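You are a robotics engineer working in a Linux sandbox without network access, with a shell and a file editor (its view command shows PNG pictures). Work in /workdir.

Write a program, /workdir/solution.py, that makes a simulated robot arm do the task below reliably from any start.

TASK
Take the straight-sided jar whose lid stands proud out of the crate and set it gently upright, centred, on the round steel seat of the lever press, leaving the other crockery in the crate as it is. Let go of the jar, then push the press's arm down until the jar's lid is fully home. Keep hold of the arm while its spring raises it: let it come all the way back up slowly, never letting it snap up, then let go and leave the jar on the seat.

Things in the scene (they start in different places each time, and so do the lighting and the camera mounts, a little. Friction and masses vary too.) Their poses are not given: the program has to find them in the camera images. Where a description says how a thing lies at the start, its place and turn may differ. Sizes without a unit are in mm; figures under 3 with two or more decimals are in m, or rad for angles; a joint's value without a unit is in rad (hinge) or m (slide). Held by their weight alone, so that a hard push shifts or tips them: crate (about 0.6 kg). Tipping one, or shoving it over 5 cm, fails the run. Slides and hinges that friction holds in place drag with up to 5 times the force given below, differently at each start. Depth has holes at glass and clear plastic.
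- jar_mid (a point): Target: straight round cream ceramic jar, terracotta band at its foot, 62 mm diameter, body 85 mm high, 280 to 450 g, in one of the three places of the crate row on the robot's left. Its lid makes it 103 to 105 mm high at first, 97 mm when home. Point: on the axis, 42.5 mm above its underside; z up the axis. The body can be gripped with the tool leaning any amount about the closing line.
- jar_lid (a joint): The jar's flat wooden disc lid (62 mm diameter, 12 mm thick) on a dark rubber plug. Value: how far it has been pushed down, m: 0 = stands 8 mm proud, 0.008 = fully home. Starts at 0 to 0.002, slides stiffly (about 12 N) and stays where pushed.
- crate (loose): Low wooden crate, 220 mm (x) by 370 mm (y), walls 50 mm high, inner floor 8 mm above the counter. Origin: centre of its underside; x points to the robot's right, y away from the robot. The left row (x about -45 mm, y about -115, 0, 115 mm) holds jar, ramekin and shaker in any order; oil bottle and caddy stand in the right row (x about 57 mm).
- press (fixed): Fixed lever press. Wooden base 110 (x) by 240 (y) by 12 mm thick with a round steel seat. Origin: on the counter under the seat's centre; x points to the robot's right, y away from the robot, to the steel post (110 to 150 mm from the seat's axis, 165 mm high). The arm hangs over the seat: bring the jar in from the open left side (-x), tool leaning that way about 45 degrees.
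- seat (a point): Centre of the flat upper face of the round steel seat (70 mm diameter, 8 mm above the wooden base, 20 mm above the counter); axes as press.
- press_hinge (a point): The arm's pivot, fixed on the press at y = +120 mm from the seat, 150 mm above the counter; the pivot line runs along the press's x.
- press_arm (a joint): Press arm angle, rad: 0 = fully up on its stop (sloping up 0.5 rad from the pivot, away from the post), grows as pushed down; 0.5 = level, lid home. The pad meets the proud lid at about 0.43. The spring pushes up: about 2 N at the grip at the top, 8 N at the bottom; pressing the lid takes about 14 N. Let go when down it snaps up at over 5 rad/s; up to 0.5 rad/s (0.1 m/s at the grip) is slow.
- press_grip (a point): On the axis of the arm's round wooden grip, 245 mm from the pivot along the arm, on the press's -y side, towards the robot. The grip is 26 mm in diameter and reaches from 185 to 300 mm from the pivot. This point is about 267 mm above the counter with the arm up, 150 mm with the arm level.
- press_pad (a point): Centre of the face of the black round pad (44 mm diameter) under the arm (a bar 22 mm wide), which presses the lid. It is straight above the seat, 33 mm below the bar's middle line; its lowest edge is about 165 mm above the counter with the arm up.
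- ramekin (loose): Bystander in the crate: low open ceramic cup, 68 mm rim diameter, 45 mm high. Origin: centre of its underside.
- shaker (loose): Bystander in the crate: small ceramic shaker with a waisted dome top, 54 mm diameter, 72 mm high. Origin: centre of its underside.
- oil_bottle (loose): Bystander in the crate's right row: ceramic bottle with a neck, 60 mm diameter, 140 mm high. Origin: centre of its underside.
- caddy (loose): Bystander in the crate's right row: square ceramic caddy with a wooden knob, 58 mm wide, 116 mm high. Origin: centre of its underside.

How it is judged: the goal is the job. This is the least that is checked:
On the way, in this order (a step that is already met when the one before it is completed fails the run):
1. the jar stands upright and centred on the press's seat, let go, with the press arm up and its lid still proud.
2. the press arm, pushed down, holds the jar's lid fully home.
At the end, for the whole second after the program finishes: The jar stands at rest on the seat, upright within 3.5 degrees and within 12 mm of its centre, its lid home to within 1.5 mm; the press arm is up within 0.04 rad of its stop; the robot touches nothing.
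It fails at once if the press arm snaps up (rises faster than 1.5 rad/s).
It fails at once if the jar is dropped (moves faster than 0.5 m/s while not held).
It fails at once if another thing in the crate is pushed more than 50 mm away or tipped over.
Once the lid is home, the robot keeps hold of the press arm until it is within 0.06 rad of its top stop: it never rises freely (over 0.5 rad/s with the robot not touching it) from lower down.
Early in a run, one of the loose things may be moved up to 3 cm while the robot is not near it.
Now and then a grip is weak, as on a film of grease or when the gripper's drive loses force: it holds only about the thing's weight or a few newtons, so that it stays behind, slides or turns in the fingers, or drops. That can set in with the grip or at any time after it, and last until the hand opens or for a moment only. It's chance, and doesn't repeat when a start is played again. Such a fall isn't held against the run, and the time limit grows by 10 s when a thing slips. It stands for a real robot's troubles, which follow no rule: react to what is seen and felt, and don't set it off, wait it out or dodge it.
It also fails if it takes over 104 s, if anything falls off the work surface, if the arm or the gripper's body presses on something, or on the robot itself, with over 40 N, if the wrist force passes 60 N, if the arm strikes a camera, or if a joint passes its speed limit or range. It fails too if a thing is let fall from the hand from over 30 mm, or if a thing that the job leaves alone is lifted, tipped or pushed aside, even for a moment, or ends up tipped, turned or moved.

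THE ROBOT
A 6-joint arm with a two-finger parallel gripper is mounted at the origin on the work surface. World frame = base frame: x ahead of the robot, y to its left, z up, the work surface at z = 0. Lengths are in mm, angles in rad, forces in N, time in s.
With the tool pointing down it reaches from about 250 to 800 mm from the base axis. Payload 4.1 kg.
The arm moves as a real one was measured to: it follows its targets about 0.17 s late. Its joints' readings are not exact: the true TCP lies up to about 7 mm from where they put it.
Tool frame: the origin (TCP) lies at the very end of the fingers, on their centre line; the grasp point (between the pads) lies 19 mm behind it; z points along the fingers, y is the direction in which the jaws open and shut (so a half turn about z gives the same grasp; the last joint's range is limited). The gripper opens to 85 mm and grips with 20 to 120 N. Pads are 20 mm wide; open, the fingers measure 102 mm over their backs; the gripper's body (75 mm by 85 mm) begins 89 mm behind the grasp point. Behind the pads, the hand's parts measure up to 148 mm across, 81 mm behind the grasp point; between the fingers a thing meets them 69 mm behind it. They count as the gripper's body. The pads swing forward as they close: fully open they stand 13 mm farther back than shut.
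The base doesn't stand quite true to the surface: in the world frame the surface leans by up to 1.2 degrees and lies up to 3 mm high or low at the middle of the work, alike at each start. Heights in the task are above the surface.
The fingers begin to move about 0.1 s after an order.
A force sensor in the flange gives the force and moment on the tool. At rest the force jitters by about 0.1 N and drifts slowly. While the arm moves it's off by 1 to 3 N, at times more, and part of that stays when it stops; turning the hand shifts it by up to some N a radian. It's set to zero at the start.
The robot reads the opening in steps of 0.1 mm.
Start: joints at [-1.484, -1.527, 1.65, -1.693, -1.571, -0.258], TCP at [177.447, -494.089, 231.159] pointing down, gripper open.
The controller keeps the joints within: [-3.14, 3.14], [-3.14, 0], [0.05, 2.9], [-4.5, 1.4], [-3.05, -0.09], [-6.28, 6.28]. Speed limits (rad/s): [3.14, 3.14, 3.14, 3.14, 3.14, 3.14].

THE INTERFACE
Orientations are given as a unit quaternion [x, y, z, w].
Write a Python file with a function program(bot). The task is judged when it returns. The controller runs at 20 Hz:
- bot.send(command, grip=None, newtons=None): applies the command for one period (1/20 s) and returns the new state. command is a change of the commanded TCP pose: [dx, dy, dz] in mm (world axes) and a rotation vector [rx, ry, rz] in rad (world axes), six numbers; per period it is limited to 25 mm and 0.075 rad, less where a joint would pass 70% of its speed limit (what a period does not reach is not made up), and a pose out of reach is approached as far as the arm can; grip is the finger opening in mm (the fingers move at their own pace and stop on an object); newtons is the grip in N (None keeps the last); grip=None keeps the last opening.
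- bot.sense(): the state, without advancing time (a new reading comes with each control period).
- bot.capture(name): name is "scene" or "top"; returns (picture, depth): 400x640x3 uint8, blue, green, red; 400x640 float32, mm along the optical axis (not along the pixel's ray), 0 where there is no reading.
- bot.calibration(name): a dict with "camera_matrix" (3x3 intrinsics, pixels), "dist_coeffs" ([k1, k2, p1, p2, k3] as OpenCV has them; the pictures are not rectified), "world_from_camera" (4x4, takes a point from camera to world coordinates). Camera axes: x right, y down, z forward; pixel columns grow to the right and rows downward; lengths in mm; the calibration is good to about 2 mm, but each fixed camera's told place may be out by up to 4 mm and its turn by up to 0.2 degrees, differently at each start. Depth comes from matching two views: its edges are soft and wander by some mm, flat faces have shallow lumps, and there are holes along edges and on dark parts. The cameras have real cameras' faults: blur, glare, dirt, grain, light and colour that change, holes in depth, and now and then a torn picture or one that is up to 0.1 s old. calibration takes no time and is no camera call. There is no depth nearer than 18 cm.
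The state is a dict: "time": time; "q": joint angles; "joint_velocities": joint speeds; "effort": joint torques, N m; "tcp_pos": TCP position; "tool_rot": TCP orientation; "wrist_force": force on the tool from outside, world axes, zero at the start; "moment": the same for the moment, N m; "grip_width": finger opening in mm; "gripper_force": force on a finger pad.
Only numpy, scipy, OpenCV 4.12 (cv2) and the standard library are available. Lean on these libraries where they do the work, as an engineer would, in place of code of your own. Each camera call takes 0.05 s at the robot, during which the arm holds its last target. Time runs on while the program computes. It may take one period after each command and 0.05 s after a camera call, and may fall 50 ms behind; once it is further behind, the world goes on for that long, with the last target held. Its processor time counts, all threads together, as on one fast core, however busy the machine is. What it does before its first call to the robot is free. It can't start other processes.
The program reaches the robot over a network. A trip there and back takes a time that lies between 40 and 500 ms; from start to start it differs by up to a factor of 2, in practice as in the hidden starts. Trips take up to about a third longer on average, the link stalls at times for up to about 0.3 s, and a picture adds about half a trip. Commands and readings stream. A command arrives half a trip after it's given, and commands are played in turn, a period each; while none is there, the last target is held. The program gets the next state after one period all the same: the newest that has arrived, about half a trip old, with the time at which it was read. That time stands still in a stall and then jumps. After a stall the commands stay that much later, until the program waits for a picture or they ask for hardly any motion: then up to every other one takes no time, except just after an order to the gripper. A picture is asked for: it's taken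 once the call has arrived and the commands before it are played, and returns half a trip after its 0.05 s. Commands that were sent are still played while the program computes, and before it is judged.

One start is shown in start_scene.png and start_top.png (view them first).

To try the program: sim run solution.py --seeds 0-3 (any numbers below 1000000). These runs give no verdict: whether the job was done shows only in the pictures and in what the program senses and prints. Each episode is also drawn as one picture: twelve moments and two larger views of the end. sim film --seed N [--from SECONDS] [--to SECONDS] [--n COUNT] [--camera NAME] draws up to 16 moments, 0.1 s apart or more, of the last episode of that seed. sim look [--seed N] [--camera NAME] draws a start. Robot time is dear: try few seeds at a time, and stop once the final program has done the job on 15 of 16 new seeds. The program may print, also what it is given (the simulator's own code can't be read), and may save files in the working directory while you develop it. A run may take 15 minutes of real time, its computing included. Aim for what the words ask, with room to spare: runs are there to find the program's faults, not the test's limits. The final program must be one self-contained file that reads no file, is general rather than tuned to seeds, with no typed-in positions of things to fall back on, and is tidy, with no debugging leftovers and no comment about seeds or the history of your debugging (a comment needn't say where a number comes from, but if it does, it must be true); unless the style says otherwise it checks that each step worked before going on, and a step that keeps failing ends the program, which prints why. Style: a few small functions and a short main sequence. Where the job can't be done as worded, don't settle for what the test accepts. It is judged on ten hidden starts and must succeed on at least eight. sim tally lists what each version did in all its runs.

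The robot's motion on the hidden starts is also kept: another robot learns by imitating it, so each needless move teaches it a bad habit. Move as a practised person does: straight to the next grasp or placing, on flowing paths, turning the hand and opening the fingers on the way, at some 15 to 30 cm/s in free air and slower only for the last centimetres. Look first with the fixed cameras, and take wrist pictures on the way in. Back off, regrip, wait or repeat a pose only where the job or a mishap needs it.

View /workdir/start_scene.png

View /workdir/start_top.png

```bash
cd /workdir; ls -la; sim --help; sim run --help; sim look --help; sim film --help; nproc; python3 -V
```

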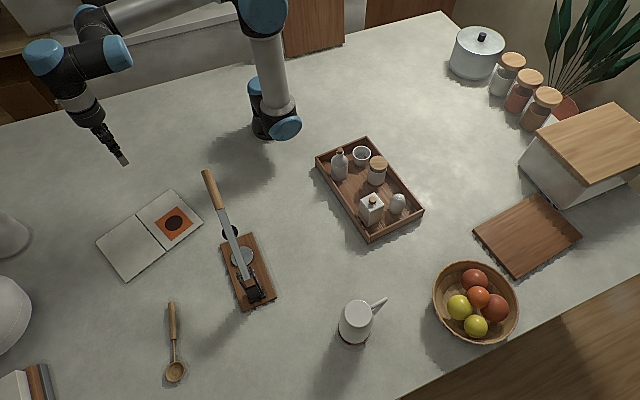

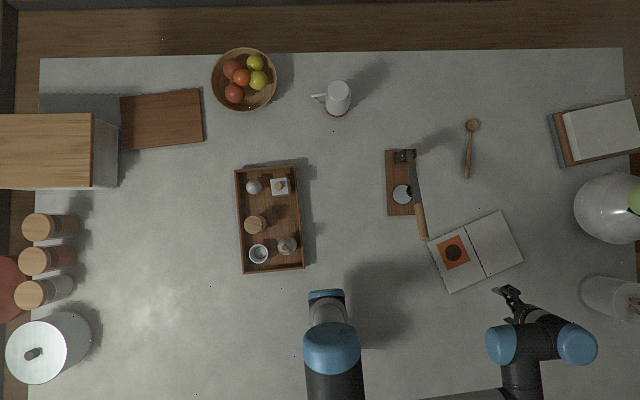

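```text
total 816
drwxr-xr-x  3 agent agent   4096 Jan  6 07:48 .
drwxr-xr-x 23 root  root    4096 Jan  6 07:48 ..
drwxr-xr-x  2 agent agent   4096 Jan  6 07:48 pics
-rw-r--r--  1 agent agent 377437 Jan  1  1970 start_scene.png
-rw-r--r--  1 agent agent 442237 Jan  1  1970 start_top.png
usage: sim [-h] {run,look,film,tally} ...

positional arguments:
  {run,look,film,tally}

options:
  -h, --help            show this help message and exit
usage: sim run [-h] [--seeds SEEDS] [--film] program

positional arguments:
  program

options:
  -h, --help     show this help message and exit
  --seeds SEEDS
  --film
usage: sim look [-h] [--seed SEED] [--camera CAMERA]

options:
  -h, --help       show this help message and exit
  --seed SEED
  --camera CAMERA
usage: sim film [-h] [--seed SEED] [--from START] [--to STOP] [--n N]
                [--camera CAMERA]

options:
  -h, --help       show this help message and exit
  --seed SEED
  --from START
  --to STOP
  --n N
  --camera CAMERA
4
Python 3.13.15
```

```bash
cd /workdir; mkdir -p data; cat > grab.py <<'E'
import numpy as np, pickle, time, os
def program(bot):
    d={'s':bot.sense()}
    for n in ('scene','top'):
        d[n+'_cal']=bot.calibration(n)
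        d[n]=[bot.capture(n) for _ in range(3)]
        print(bot.sense()['time'])
    k=len(os.listdir('data'))
    pickle.dump(d,open('data/%02d_%d.pkl'%(k,int(abs(d['top_cal']['world_from_camera'][0][3])*1000)),'wb'))
    print(d['s'],d['top_cal'],d['scene_cal'])
E
sim run grab.py --seeds 0-5; ls data pics
```

```text
seed 0: ran (2.73 s)
  peaks (forces smoothed over 0.04 s; joint_speed as a share of its limit): {'wrist_N': 0.02, 'joint_speed': 0.0}
  printed:
    0.6583
    1.375
    {'time': 0.0, 'q': array([-1.4841  , -1.527096,  1.649604, -1.6932  , -1.5708  , -0.258108]), 'joint_velocities': array([ 0.00099618, -0.00058166, -0.00278617, -0.00079678, -0.00235185,
           -0.00015119]), 'effort': array([-4.65985899e-02, -2.40039037e+01, -2.30306029e+01, -2.61078206e+00,
           -4.08371425e-03,  2.49632963e-02]), 'tcp_pos': array([ 177.44725183, -494.0875282 ,  231.15471583]), 'tool_rot': array([ 8.17928030e-01, -5.75320550e-01, -3.49973816e-05, -3.87243647e-05]), 'wrist_force': array([0., 0., 0.]), 'moment': array([-8.29243471e-05, -1.16677206e-03,  7.05792551e-04]), 'gripper_force': 0.0, 'grip_width': 85.38600000000001} {'camera_matrix': array([[366.73,   0.  , 320.78],
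           [  0.  , 366.79, 191.74],
           [  0.  ,   0.  ,   1.  ]]), 'dist_coeffs': array([-3.283e-02,  3.659e-02, -2.300e-04,  3.000e-05, -1.260e-02]), 'world_from_camera': array([[-5.94729476e-03, -9.97513920e-01,  7.02183015e-02,
             4.40645808e+02],
           [-9.99941495e-01,  6.56683324e-03,  8.59549055e-03,
            -2.84838509e+00],
           [-9.03523334e-03, -7.01630735e-02, -9.97494615e-01,
             1.30892208e+03],
           [ 0.00000000e+00,  0.00000000e+00,  0.00000000e+00,
             1.00000000e+00]])} {'camera_matrix': array([[359.5       ,   0.        , 327.53888889],
           [  0.        , 359.11111111, 200.        ],
           [  0.        ,   0.        ,   1.        ]]), 'dist_coeffs': array([-5.457e-02,  6.415e-02,  2.800e-04, -1.000e-05, -2.073e-02]), 'world_from_camera': array([[ 3.62727167e-01,  7.99256321e-01, -4.79185074e-01,
             1.02336840e+03],
           [ 9.31822101e-01, -3.04626374e-01,  1.97257052e-01,
            -1.89948475e+02],
           [ 1.16865344e-02, -5.18065734e-01, -8.55260966e-01,
             1.08378472e+03],
           [ 0.00000000e+00,  0.00000000e+00,  0.00000000e+00,
             1.00000000e+00]])}
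seed 1: ran (3.26 s)
  peaks (forces smoothed over 0.04 s; joint_speed as a share of its limit): {'wrist_N': 0.02, 'joint_speed': 0.0}
  printed:
    0.8917
    1.8667
    {'time': 0.0, 'q': array([-1.4841  , -1.527096,  1.649604, -1.6932  , -1.5708  , -0.258096]), 'joint_velocities': array([-0.00067881,  0.00059909, -0.00242892,  0.0001105 ,  0.00230912,
            0.00196226]), 'effort': array([ -0.03307081, -24.08570611, -22.99972779,  -2.60151784,
             0.06485085,   0.05810266]), 'tcp_pos': array([ 177.44725183, -494.0875282 ,  231.15471583]), 'tool_rot': array([ 8.17924578e-01, -5.75325458e-01, -3.49976139e-05, -3.87241547e-05]), 'wrist_force': array([0., 0., 0.]), 'moment': array([0.01352355, 0.00901518, 0.00509582]), 'gripper_force': 0.0, 'grip_width': 85.38600000000001} {'camera_matrix': array([[366.73,   0.  , 320.78],
           [  0.  , 366.79, 191.74],
           [  0.  ,   0.  ,   1.  ]]), 'dist_coeffs': array([-3.283e-02,  3.659e-02, -2.300e-04,  3.000e-05, -1.260e-02]), 'world_from_camera': array([[-2.02351964e-02, -9.96601046e-01,  7.98554484e-02,
             4.25720215e+02],
           [-9.99718917e-01,  2.11559525e-02,  1.07010321e-02,
             6.71151443e+00],
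           [-1.23540778e-02, -7.96164650e-02, -9.96749013e-01,
             1.33174968e+03],
           [ 0.00000000e+00,  0.00000000e+00,  0.00000000e+00,
             1.00000000e+00]])} {'camera_matrix': array([[359.5       ,   0.        , 327.53888889],
           [  0.        , 359.11111111, 200.        ],
           [  0.        ,   0.        ,   1.        ]]), 'dist_coeffs': array([-5.457e-02,  6.415e-02,  2.800e-04, -1.000e-05, -2.073e-02]), 'world_from_camera': array([[ 4.06264521e-01,  7.71135734e-01, -4.90202833e-01,
             1.02512462e+03],
           [ 9.13645042e-01, -3.34471183e-01,  2.31044941e-01,
            -2.11531800e+02],
           [ 1.42082888e-02, -5.41736751e-01, -8.40428116e-01,
             1.04706996e+03],
           [ 0.00000000e+00,  0.00000000e+00,  0.00000000e+00,
             1.00000000e+00]])}
seed 2: ran (2.87 s)
  peaks (forces smoothed over 0.04 s; joint_speed as a share of its limit): {'wrist_N': 0.02, 'joint_speed': 0.0}
  printed:
    0.7083
    1.5
    {'time': 0.0, 'q': array([-1.484088, -1.527096,  1.649604, -1.6932  , -1.5708  , -0.258096]), 'joint_velocities': array([-0.00098087, -0.00091319,  0.00117975,  0.00108523,  0.00113546,
           -0.00193223]), 'effort': array([-4.63744881e-02, -2.41406946e+01, -2.30330407e+01, -2.61202566e+00,
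            1.57673809e-03, -4.49255151e-02]), 'tcp_pos': array([ 177.45318086, -494.0853988 ,  231.15471583]), 'tool_rot': array([ 8.17928030e-01, -5.75320550e-01, -3.49978463e-05, -3.87239448e-05]), 'wrist_force': array([0., 0., 0.]), 'moment': array([-0.0002076 ,  0.00196468,  0.00148155]), 'gripper_force': 0.0, 'grip_width': 85.38600000000001} {'camera_matrix': array([[366.73,   0.  , 320.78],
           [  0.  , 366.79, 191.74],
           [  0.  ,   0.  ,   1.  ]]), 'dist_coeffs': array([-3.283e-02,  3.659e-02, -2.300e-04,  3.000e-05, -1.260e-02]), 'world_from_camera': array([[ 1.50105147e-02, -9.97104071e-01,  7.45530472e-02,
             4.35411149e+02],
           [-9.99775696e-01, -1.60812322e-02, -1.37823246e-02,
             2.45875443e+01],
           [ 1.49413168e-02, -7.43294449e-02, -9.97121803e-01,
             1.33498185e+03],
           [ 0.00000000e+00,  0.00000000e+00,  0.00000000e+00,
             1.00000000e+00]])} {'camera_matrix': array([[359.5       ,   0.        , 327.53888889],
           [  0.        , 359.11111111, 200.        ],
           [  0.        ,   0.        ,   1.        ]]), 'dist_coeffs': array([-5.457e-02,  6.415e-02,  2.800e-04, -1.000e-05, -2.073e-02]), 'world_from_camera': array([[ 3.51346538e-01,  7.99316150e-01, -4.87492874e-01,
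             1.04325995e+03],
           [ 9.36242637e-01, -3.01244502e-01,  1.80835491e-01,
            -1.85263976e+02],
           [-2.30981983e-03, -5.19947538e-01, -8.54195073e-01,
             1.07149557e+03],
           [ 0.00000000e+00,  0.00000000e+00,  0.00000000e+00,
             1.00000000e+00]])}
seed 3: ran (3.62 s)
  peaks (forces smoothed over 0.04 s; joint_speed as a share of its limit): {'wrist_N': 0.02, 'joint_speed': 0.0}
  printed:
    1.0333
    2.1917
    {'time': 0.0, 'q': array([-1.4841  , -1.527096,  1.649604, -1.6932  , -1.570788, -0.258096]), 'joint_velocities': array([-1.37976190e-03,  1.38232380e-03, -9.54662673e-05,  1.56739092e-03,
           -8.10704264e-04, -1.36341477e-03]), 'effort': array([-9.85862186e-02, -2.42330807e+01, -2.30470946e+01, -2.54203910e+00,
            3.10141764e-02, -8.93553218e-03]), 'tcp_pos': array([ 177.45094023, -494.08720763,  231.15471584]), 'tool_rot': array([ 8.17924578e-01, -5.75325458e-01, -3.04073949e-05, -4.25880763e-05]), 'wrist_force': array([0., 0., 0.]), 'moment': array([-0.01064634,  0.00166751,  0.00811597]), 'gripper_force': 0.0, 'grip_width': 85.38600000000001} {'camera_matrix': array([[366.73,   0.  , 320.78],
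           [  0.  , 366.79, 191.74],
           [  0.  ,   0.  ,   1.  ]]), 'dist_coeffs': array([-3.283e-02,  3.659e-02, -2.300e-04,  3.000e-05, -1.260e-02]), 'world_from_camera': array([[ 2.32618746e-02, -9.98710390e-01,  4.51269513e-02,
             4.48679251e+02],
           [-9.99498121e-01, -2.22618854e-02,  2.25369473e-02,
             7.65112522e+00],
           [-2.15032724e-02, -4.56285547e-02, -9.98727012e-01,
             1.33605989e+03],
           [ 0.00000000e+00,  0.00000000e+00,  0.00000000e+00,
             1.00000000e+00]])} {'camera_matrix': array([[359.5       ,   0.        , 327.53888889],
           [  0.        , 359.11111111, 200.        ],
           [  0.        ,   0.        ,   1.        ]]), 'dist_coeffs': array([-5.457e-02,  6.415e-02,  2.800e-04, -1.000e-05, -2.073e-02]), 'world_from_camera': array([[ 3.65592078e-01,  7.94137374e-01, -4.85477357e-01,
             1.04183792e+03],
           [ 9.30761128e-01, -3.09052535e-01,  1.95372091e-01,
            -2.01168220e+02],
           [ 5.11427135e-03, -5.23289941e-01, -8.52139356e-01,
             1.07245221e+03],
           [ 0.00000000e+00,  0.00000000e+00,  0.00000000e+00,
             1.00000000e+00]])}
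seed 4: ran (3.27 s)
  peaks (forces smoothed over 0.04 s; joint_speed as a share of its limit): {'wrist_N': 0.02, 'joint_speed': 0.0}
  printed:
    0.9
    1.875
    {'time': 0.0, 'q': array([-1.4841  , -1.527096,  1.649604, -1.6932  , -1.5708  , -0.258096]), 'joint_velocities': array([-0.00047978,  0.00074568, -0.0010495 , -0.00086987, -0.00145016,
            0.00042498]), 'effort': array([ -0.0572537 , -24.18909637, -23.04737401,  -2.58728729,
            -0.05421235,  -0.03412646]), 'tcp_pos': array([ 177.44725183, -494.0875282 ,  231.15471583]), 'tool_rot': array([ 8.17924578e-01, -5.75325458e-01, -3.49976139e-05, -3.87241547e-05]), 'wrist_force': array([0., 0., 0.]), 'moment': array([ 0.00188858, -0.00353227,  0.01652929]), 'gripper_force': 0.0, 'grip_width': 85.38600000000001} {'camera_matrix': array([[366.73,   0.  , 320.78],
           [  0.  , 366.79, 191.74],
           [  0.  ,   0.  ,   1.  ]]), 'dist_coeffs': array([-3.283e-02,  3.659e-02, -2.300e-04,  3.000e-05, -1.260e-02]), 'world_from_camera': array([[ 1.32690617e-02, -9.96422329e-01,  8.34654037e-02,
             4.26385832e+02],
           [-9.99572199e-01, -1.10424064e-02,  2.70828960e-02,
            -6.14848535e+00],
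           [-2.60643434e-02, -8.37890618e-02, -9.96142582e-01,
             1.33586412e+03],
           [ 0.00000000e+00,  0.00000000e+00,  0.00000000e+00,
             1.00000000e+00]])} {'camera_matrix': array([[359.5       ,   0.        , 327.53888889],
           [  0.        , 359.11111111, 200.        ],
           [  0.        ,   0.        ,   1.        ]]), 'dist_coeffs': array([-5.457e-02,  6.415e-02,  2.800e-04, -1.000e-05, -2.073e-02]), 'world_from_camera': array([[ 3.61875488e-01,  7.82901858e-01, -5.06073919e-01,
             1.03961394e+03],
           [ 9.32219624e-01, -3.01832181e-01,  1.99659480e-01,
            -1.75457361e+02],
           [ 3.56438269e-03, -5.44023910e-01, -8.39062143e-01,
             1.07068204e+03],
           [ 0.00000000e+00,  0.00000000e+00,  0.00000000e+00,
             1.00000000e+00]])}
seed 5: ran (2.81 s)
  peaks (forces smoothed over 0.04 s; joint_speed as a share of its limit): {'wrist_N': 0.02, 'joint_speed': 0.0}
  printed:
    0.6917
    1.4417
    {'time': 0.0, 'q': array([-1.4841  , -1.527096,  1.649604, -1.693212, -1.5708  , -0.258108]), 'joint_velocities': array([ 0.00044312,  0.00272841, -0.00154142, -0.00195057,  0.00041431,
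           -0.00018927]), 'effort': array([ -0.05108321, -24.30342971, -23.1098568 ,  -2.55853485,
            -0.07095538,   0.02905317]), 'tcp_pos': array([ 177.44757241, -494.09121673,  231.15591546]), 'tool_rot': array([ 8.17928030e-01, -5.75320550e-01, -3.11334876e-05, -3.41341226e-05]), 'wrist_force': array([0., 0., 0.]), 'moment': array([-0.01590763, -0.00559489, -0.00135714]), 'gripper_force': 0.0, 'grip_width': 85.38600000000001} {'camera_matrix': array([[366.73,   0.  , 320.78],
           [  0.  , 366.79, 191.74],
           [  0.  ,   0.  ,   1.  ]]), 'dist_coeffs': array([-3.283e-02,  3.659e-02, -2.300e-04,  3.000e-05, -1.260e-02]), 'world_from_camera': array([[-1.48015890e-02, -9.97789086e-01,  6.47908423e-02,
             4.34594601e+02],
           [-9.99870704e-01,  1.43629621e-02, -7.23047236e-03,
             1.93048385e+01],
           [ 6.28389800e-03, -6.48894876e-02, -9.97872671e-01,
             1.32319826e+03],
           [ 0.00000000e+00,  0.00000000e+00,  0.00000000e+00,
             1.00000000e+00]])} {'camera_matrix': array([[359.5       ,   0.        , 327.53888889],
           [  0.        , 359.11111111, 200.        ],
           [  0.        ,   0.        ,   1.        ]]), 'dist_coeffs': array([-5.457e-02,  6.415e-02,  2.800e-04, -1.000e-05, -2.073e-02]), 'world_from_camera': array([[ 3.70419139e-01,  7.96582990e-01, -4.77750146e-01,
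             1.02868277e+03],
           [ 9.28664467e-01, -3.06918958e-01,  2.08286010e-01,
            -2.03265917e+02],
           [ 1.92865159e-02, -5.20822709e-01, -8.53446973e-01,
             1.07031357e+03],
           [ 0.00000000e+00,  0.00000000e+00,  0.00000000e+00,
             1.00000000e+00]])}
6 run
data:
00_435411.pkl
01_425720.pkl
02_448679.pkl
03_440645.pkl
04_434594.pkl
05_426385.pkl

pics:
```

```bash
cd /workdir; cat > viz.py <<'E'
import numpy as np, cv2, pickle, glob
def cloud(cal,depth):
    v,u=np.mgrid[:400,:640]
    r=cv2.undistortPoints(np.stack([u,v],-1).reshape(-1,1,2).astype(np.float32),np.array(cal['camera_matrix']),np.array(cal['dist_coeffs'])).reshape(400,640,2)
    p=np.dstack([r*depth[...,None],depth]); T=np.array(cal['world_from_camera'])
    return p@T[:3,:3].T+T[:3,3]
if __name__=='__main__':
  for cam,(x0,x1,y0,y1) in (('top',(200,480,110,310)),('scene',(170,450,120,320))):
    rows=[]
    for f in sorted(glob.glob('data/*.pkl'))[:6]:
        d=pickle.load(open(f,'rb'))
        im,dep=d[cam][0]; P=cloud(d[cam+'_cal'],dep)
        h=cv2.applyColorMap(np.clip((P[...,2]+20)/220*255,0,255).astype(np.uint8),cv2.COLORMAP_TURBO); h[dep==0]=0
        rows.append(np.hstack([cv2.resize(a[y0:y1,x0:x1],None,fx=3,fy=3,interpolation=cv2.INTER_CUBIC if a is im else 0) for a in (im,h)]))
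    cv2.imwrite(cam+'A.png',np.vstack(rows[:3]));cv2.imwrite(cam+'B.png',np.vstack(rows[3:]))
E
python3 viz.py
```

View /workdir/topA.png

View /workdir/sceneA.png

View /workdir/topB.png

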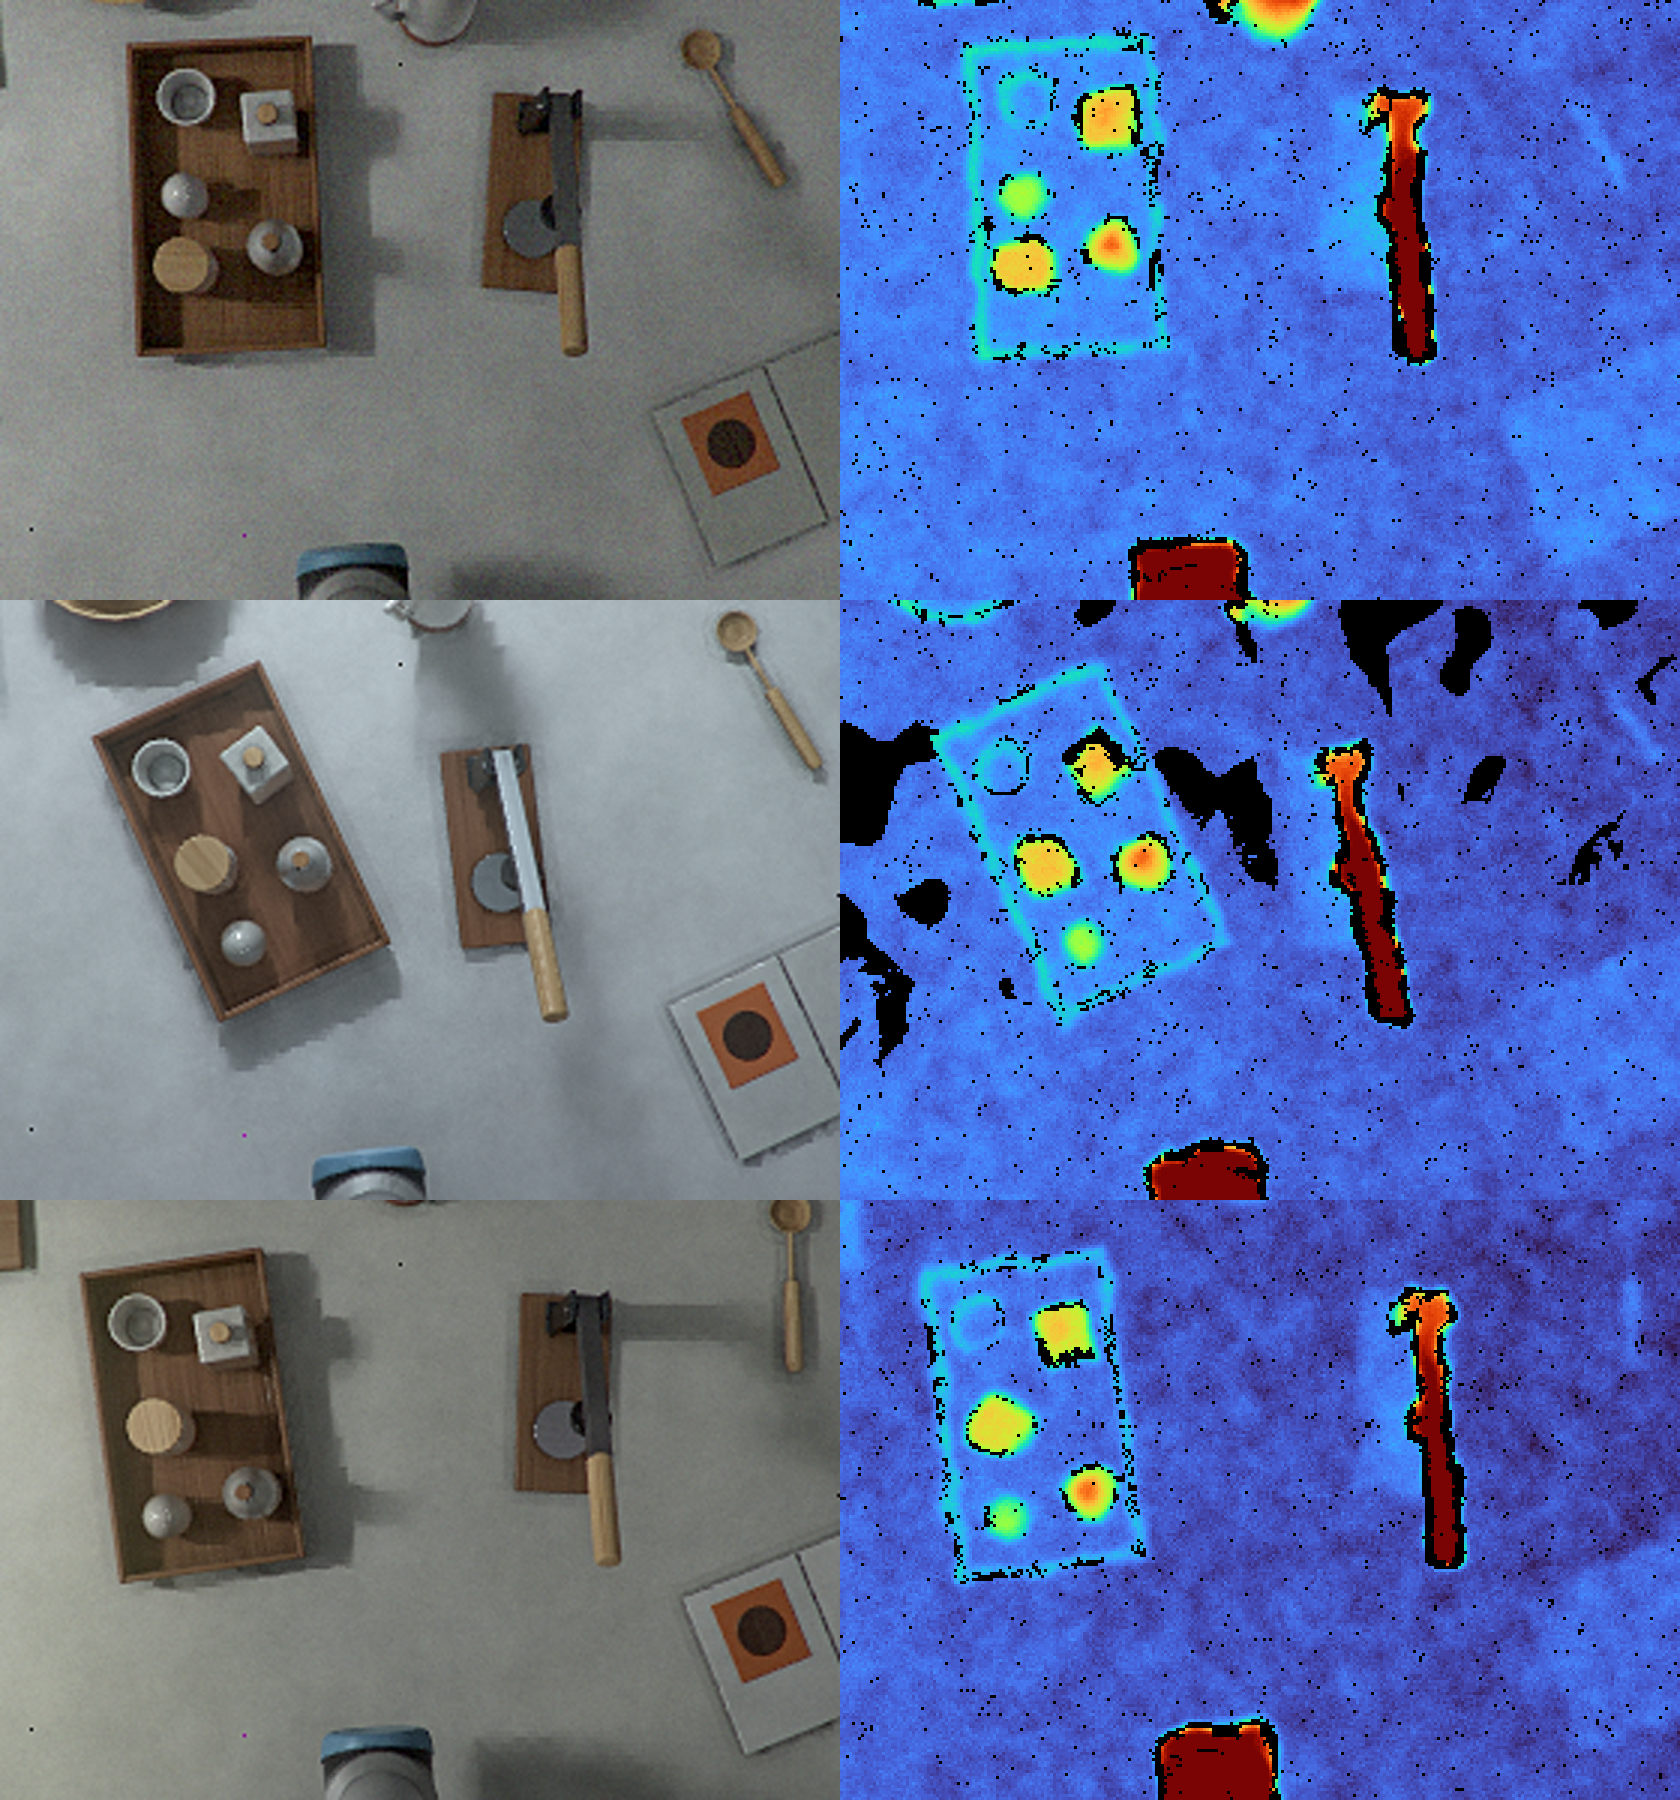

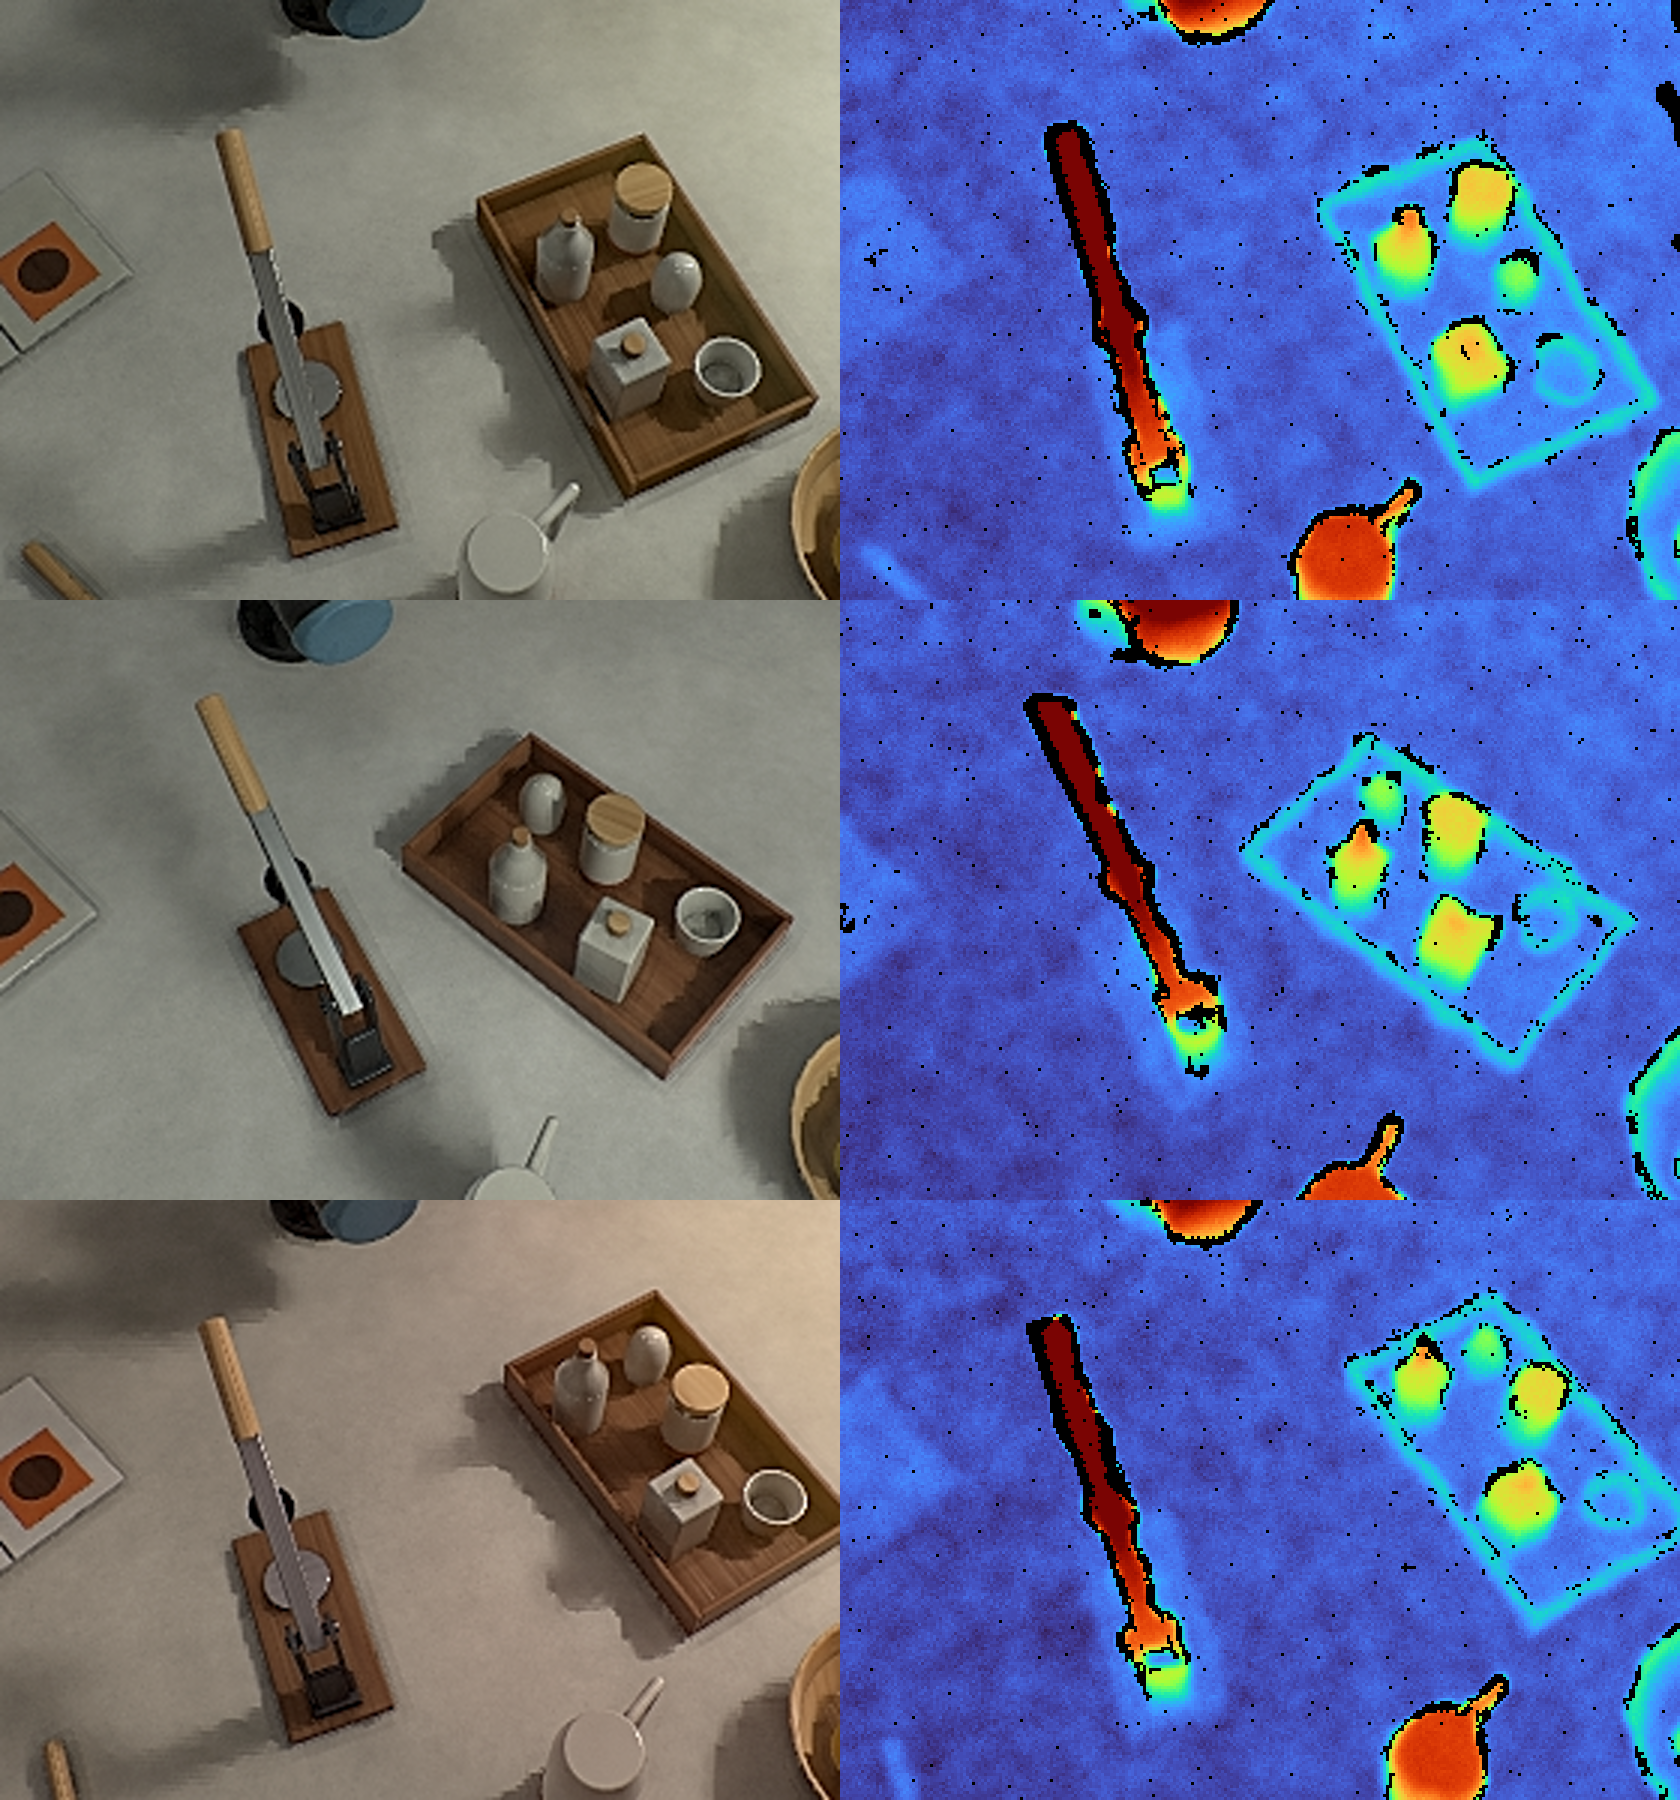

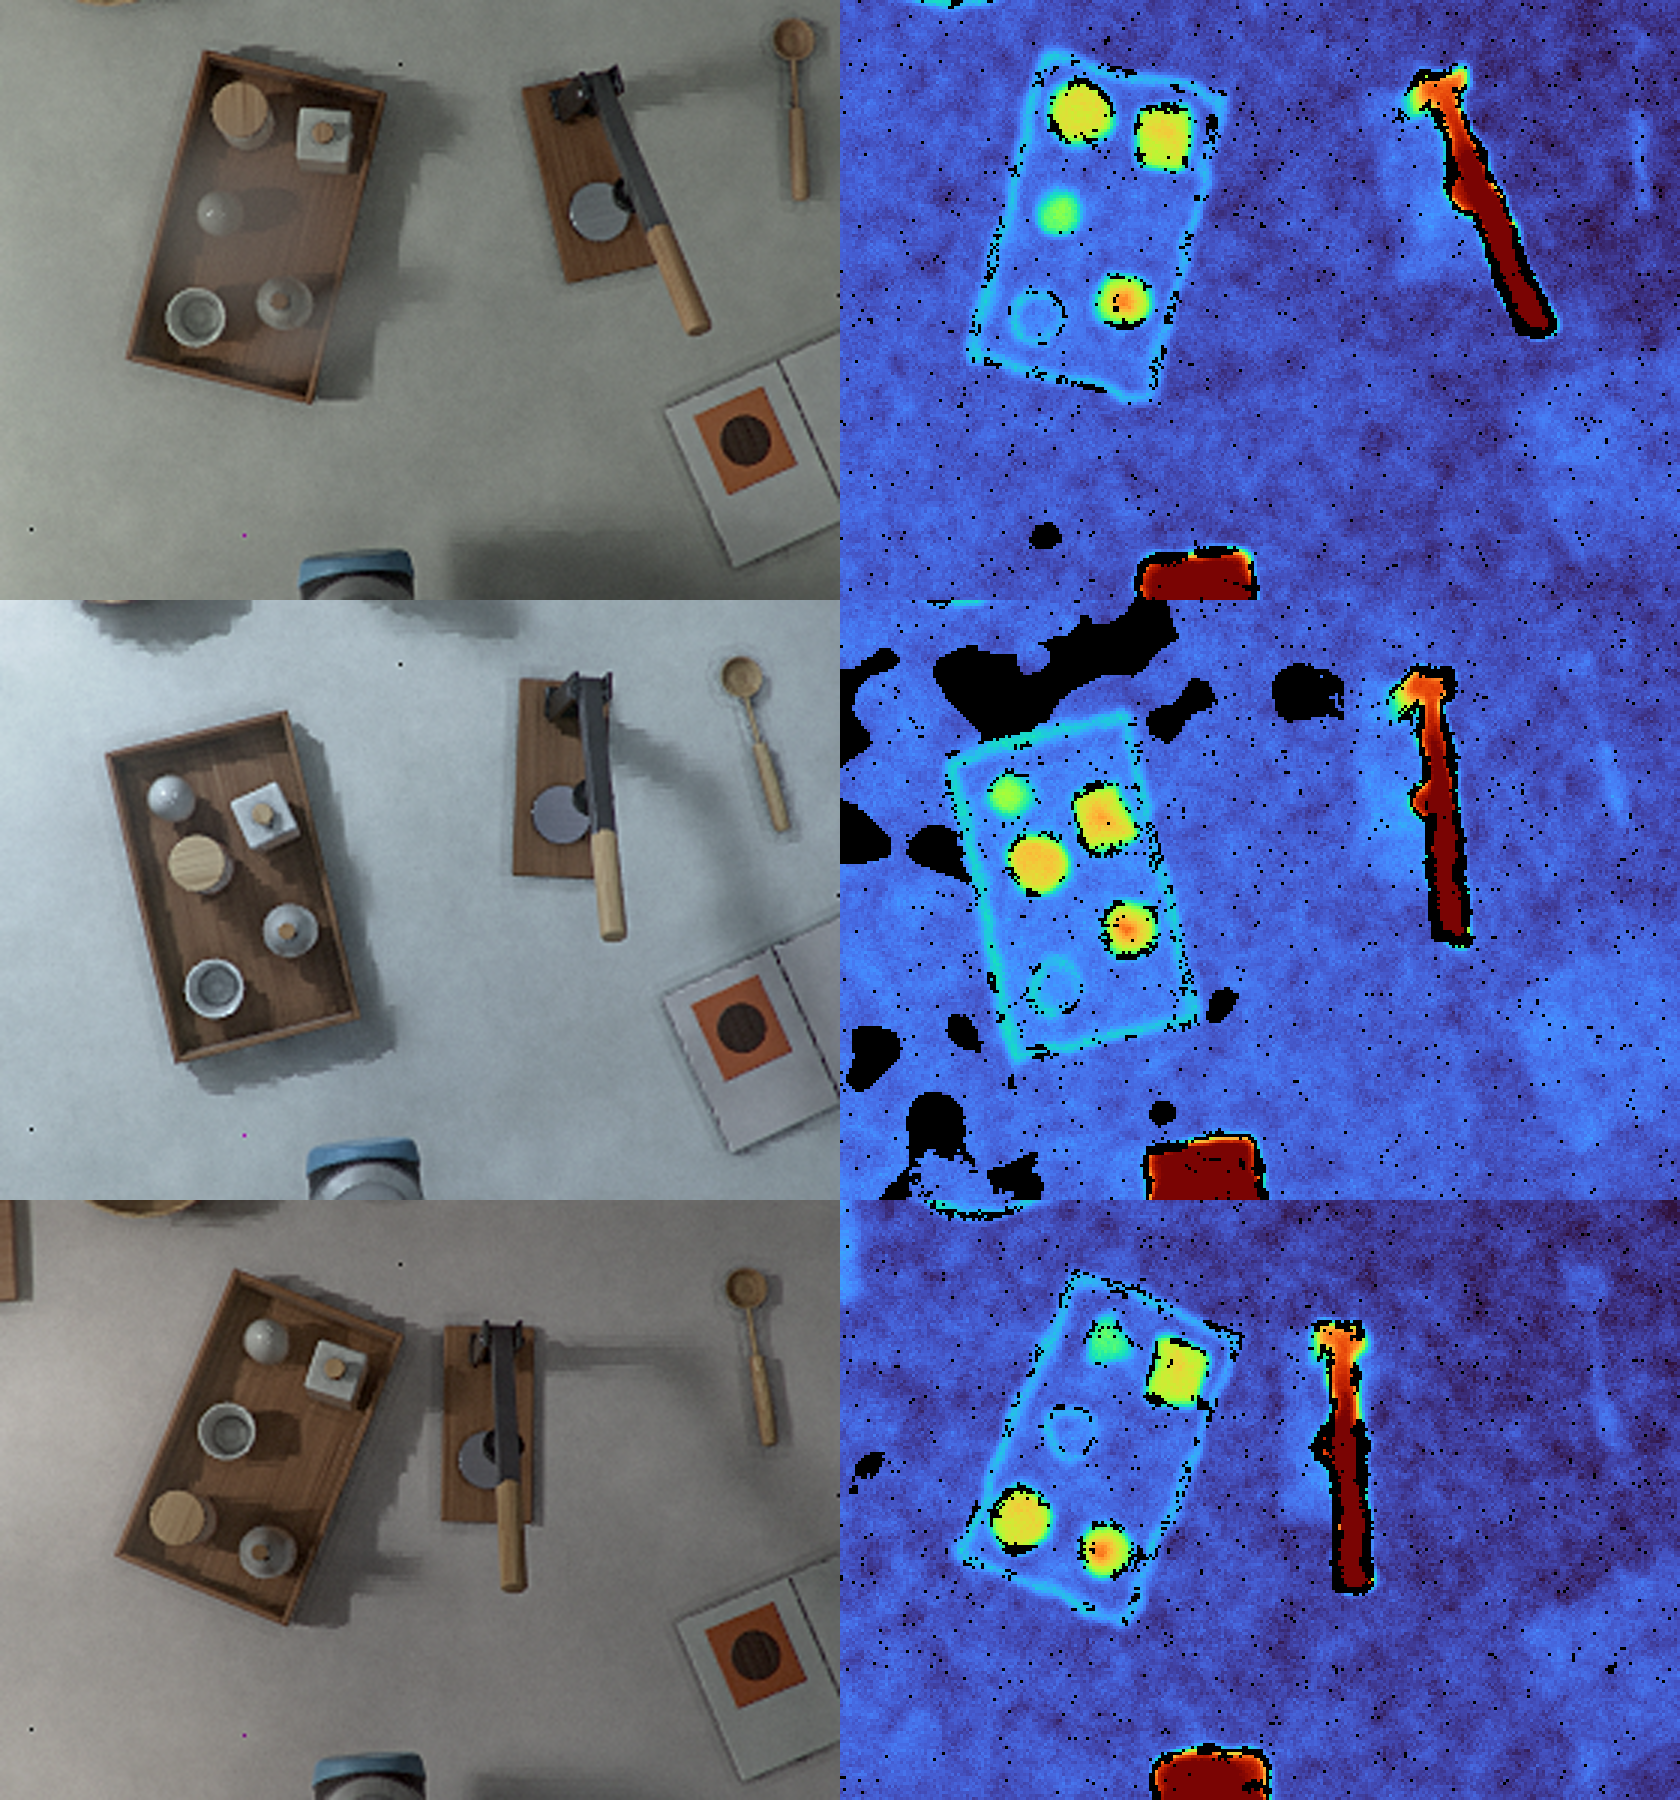

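```bash
cd /workdir; cat > kin.py <<'E'
import numpy as np
from scipy.spatial.transform import Rotation as R
a=[0,-425,-392.2,0,0,0]; d=[162.5,0,0,133.3,99.7,99.6]; al=[np.pi/2,0,0,np.pi/2,-np.pi/2,0]
def fk(q):
    T=np.diag([-1.,-1,1,1]);out=[]
    for i in range(6):
        c,s,ca,sa=np.cos(q[i]),np.sin(q[i]),np.cos(al[i]),np.sin(al[i])
        T=T@np.array([[c,-s*ca,s*sa,a[i]*c],[s,c*ca,-c*sa,a[i]*s],[0,sa,ca,d[i]],[0,0,0,1]]);out.append(T)
    return out
if __name__=='__main__':
    np.set_printoptions(precision=3,suppress=True)
    for T in fk([-1.4841  , -1.527096,  1.649604, -1.6932  , -1.5708  , -0.258108]): print(T[:3,3])
    print(T);print(R.from_quat([ 8.17928030e-01, -5.75320550e-01, -3.49973816e-05, -3.87243647e-05]).as_matrix())
E
python3 kin.py
cat > pl.py <<'E'
from viz import *
np.set_printoptions(precision=2,suppress=True)
for f in sorted(glob.glob('data/*.pkl')):
    d=pickle.load(open(f,'rb'))
    for cam in('top','scene'):
      o=[]
      for im,dep in d[cam]:
        P=cloud(d[cam+'_cal'],dep)[dep>0]
        P=P[(P[:,0]>200)&(P[:,0]<850)&(abs(P[:,1])<600)&(abs(P[:,2])<40)]
        A=np.c_[(P[:,0]-500)/1000,P[:,1]/1000,np.ones(len(P))];k=np.ones(len(P),bool)
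        for t in(15,8,5,5,5):
            c=np.linalg.lstsq(A[k],P[k,2],rcond=None)[0];k=abs(A@c-P[:,2])<t
        o.append(c)
      print(f,cam,*o)
E
python3 pl.py
```

```text
[  0.    0.  162.5]
[  1.608 -18.497 587.094]
[  35.313 -406.296  539.167]
[ 168.112 -394.753  539.167]
[ 176.745 -494.079  539.156]
[ 176.744 -494.069  439.556]
[[  -0.941   -0.338   -0.     176.744]
 [  -0.338    0.941    0.    -494.069]
 [  -0.       0.      -1.     439.556]
 [   0.       0.       0.       1.   ]]
[[ 0.338 -0.941 -0.   ]
 [-0.941 -0.338  0.   ]
 [-0.    -0.    -1.   ]]
data/00_435411.pkl top [-1.87 10.63 10.7 ] [-1.52 11.37 10.8 ] [-1.95 10.55 11.02]
data/00_435411.pkl scene [-4.41 14.74  4.95] [-4.04 14.64  4.69] [-3.7  14.83  4.61]
data/01_425720.pkl top [-7.2  14.68  6.78] [-6.49 14.6   6.32] [-7.9  13.55  6.68]
data/01_425720.pkl scene [-4.81 13.53  1.87] [-5.32 13.68  2.08] [-6.42 13.4   2.06]
data/02_448679.pkl top [-5.34  9.2   0.6 ] [-4.42  9.09  0.61] [-4.87  9.43  0.31]
data/02_448679.pkl scene [-4.3  10.4   1.05] [-4.31 10.54  1.14] [-3.7  10.43  0.97]
data/03_440645.pkl top [-6.49 10.98 -0.55] [-5.78 11.61 -0.87] [-7.38 10.94 -0.72]
data/03_440645.pkl scene [-10.33  13.69  14.02] [-10.4   12.66  14.13] [-9.8  13.59 14.18]
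data/04_434594.pkl top [-6.6  10.79  6.31] [-6.89 10.52  6.06] [-6.09 10.58  6.24]
data/04_434594.pkl scene [-7.46 10.8  -0.54] [-8.1   9.81 -0.43] [-7.73 10.04 -0.44]
data/05_426385.pkl top [-6.82  9.71 -2.41] [-7.54  9.89 -2.42] [-6.45 10.53 -2.46]
data/05_426385.pkl scene [-8.27 12.38  1.63] [-8.2  12.44  1.52] [-8.03 12.7   1.64]
```

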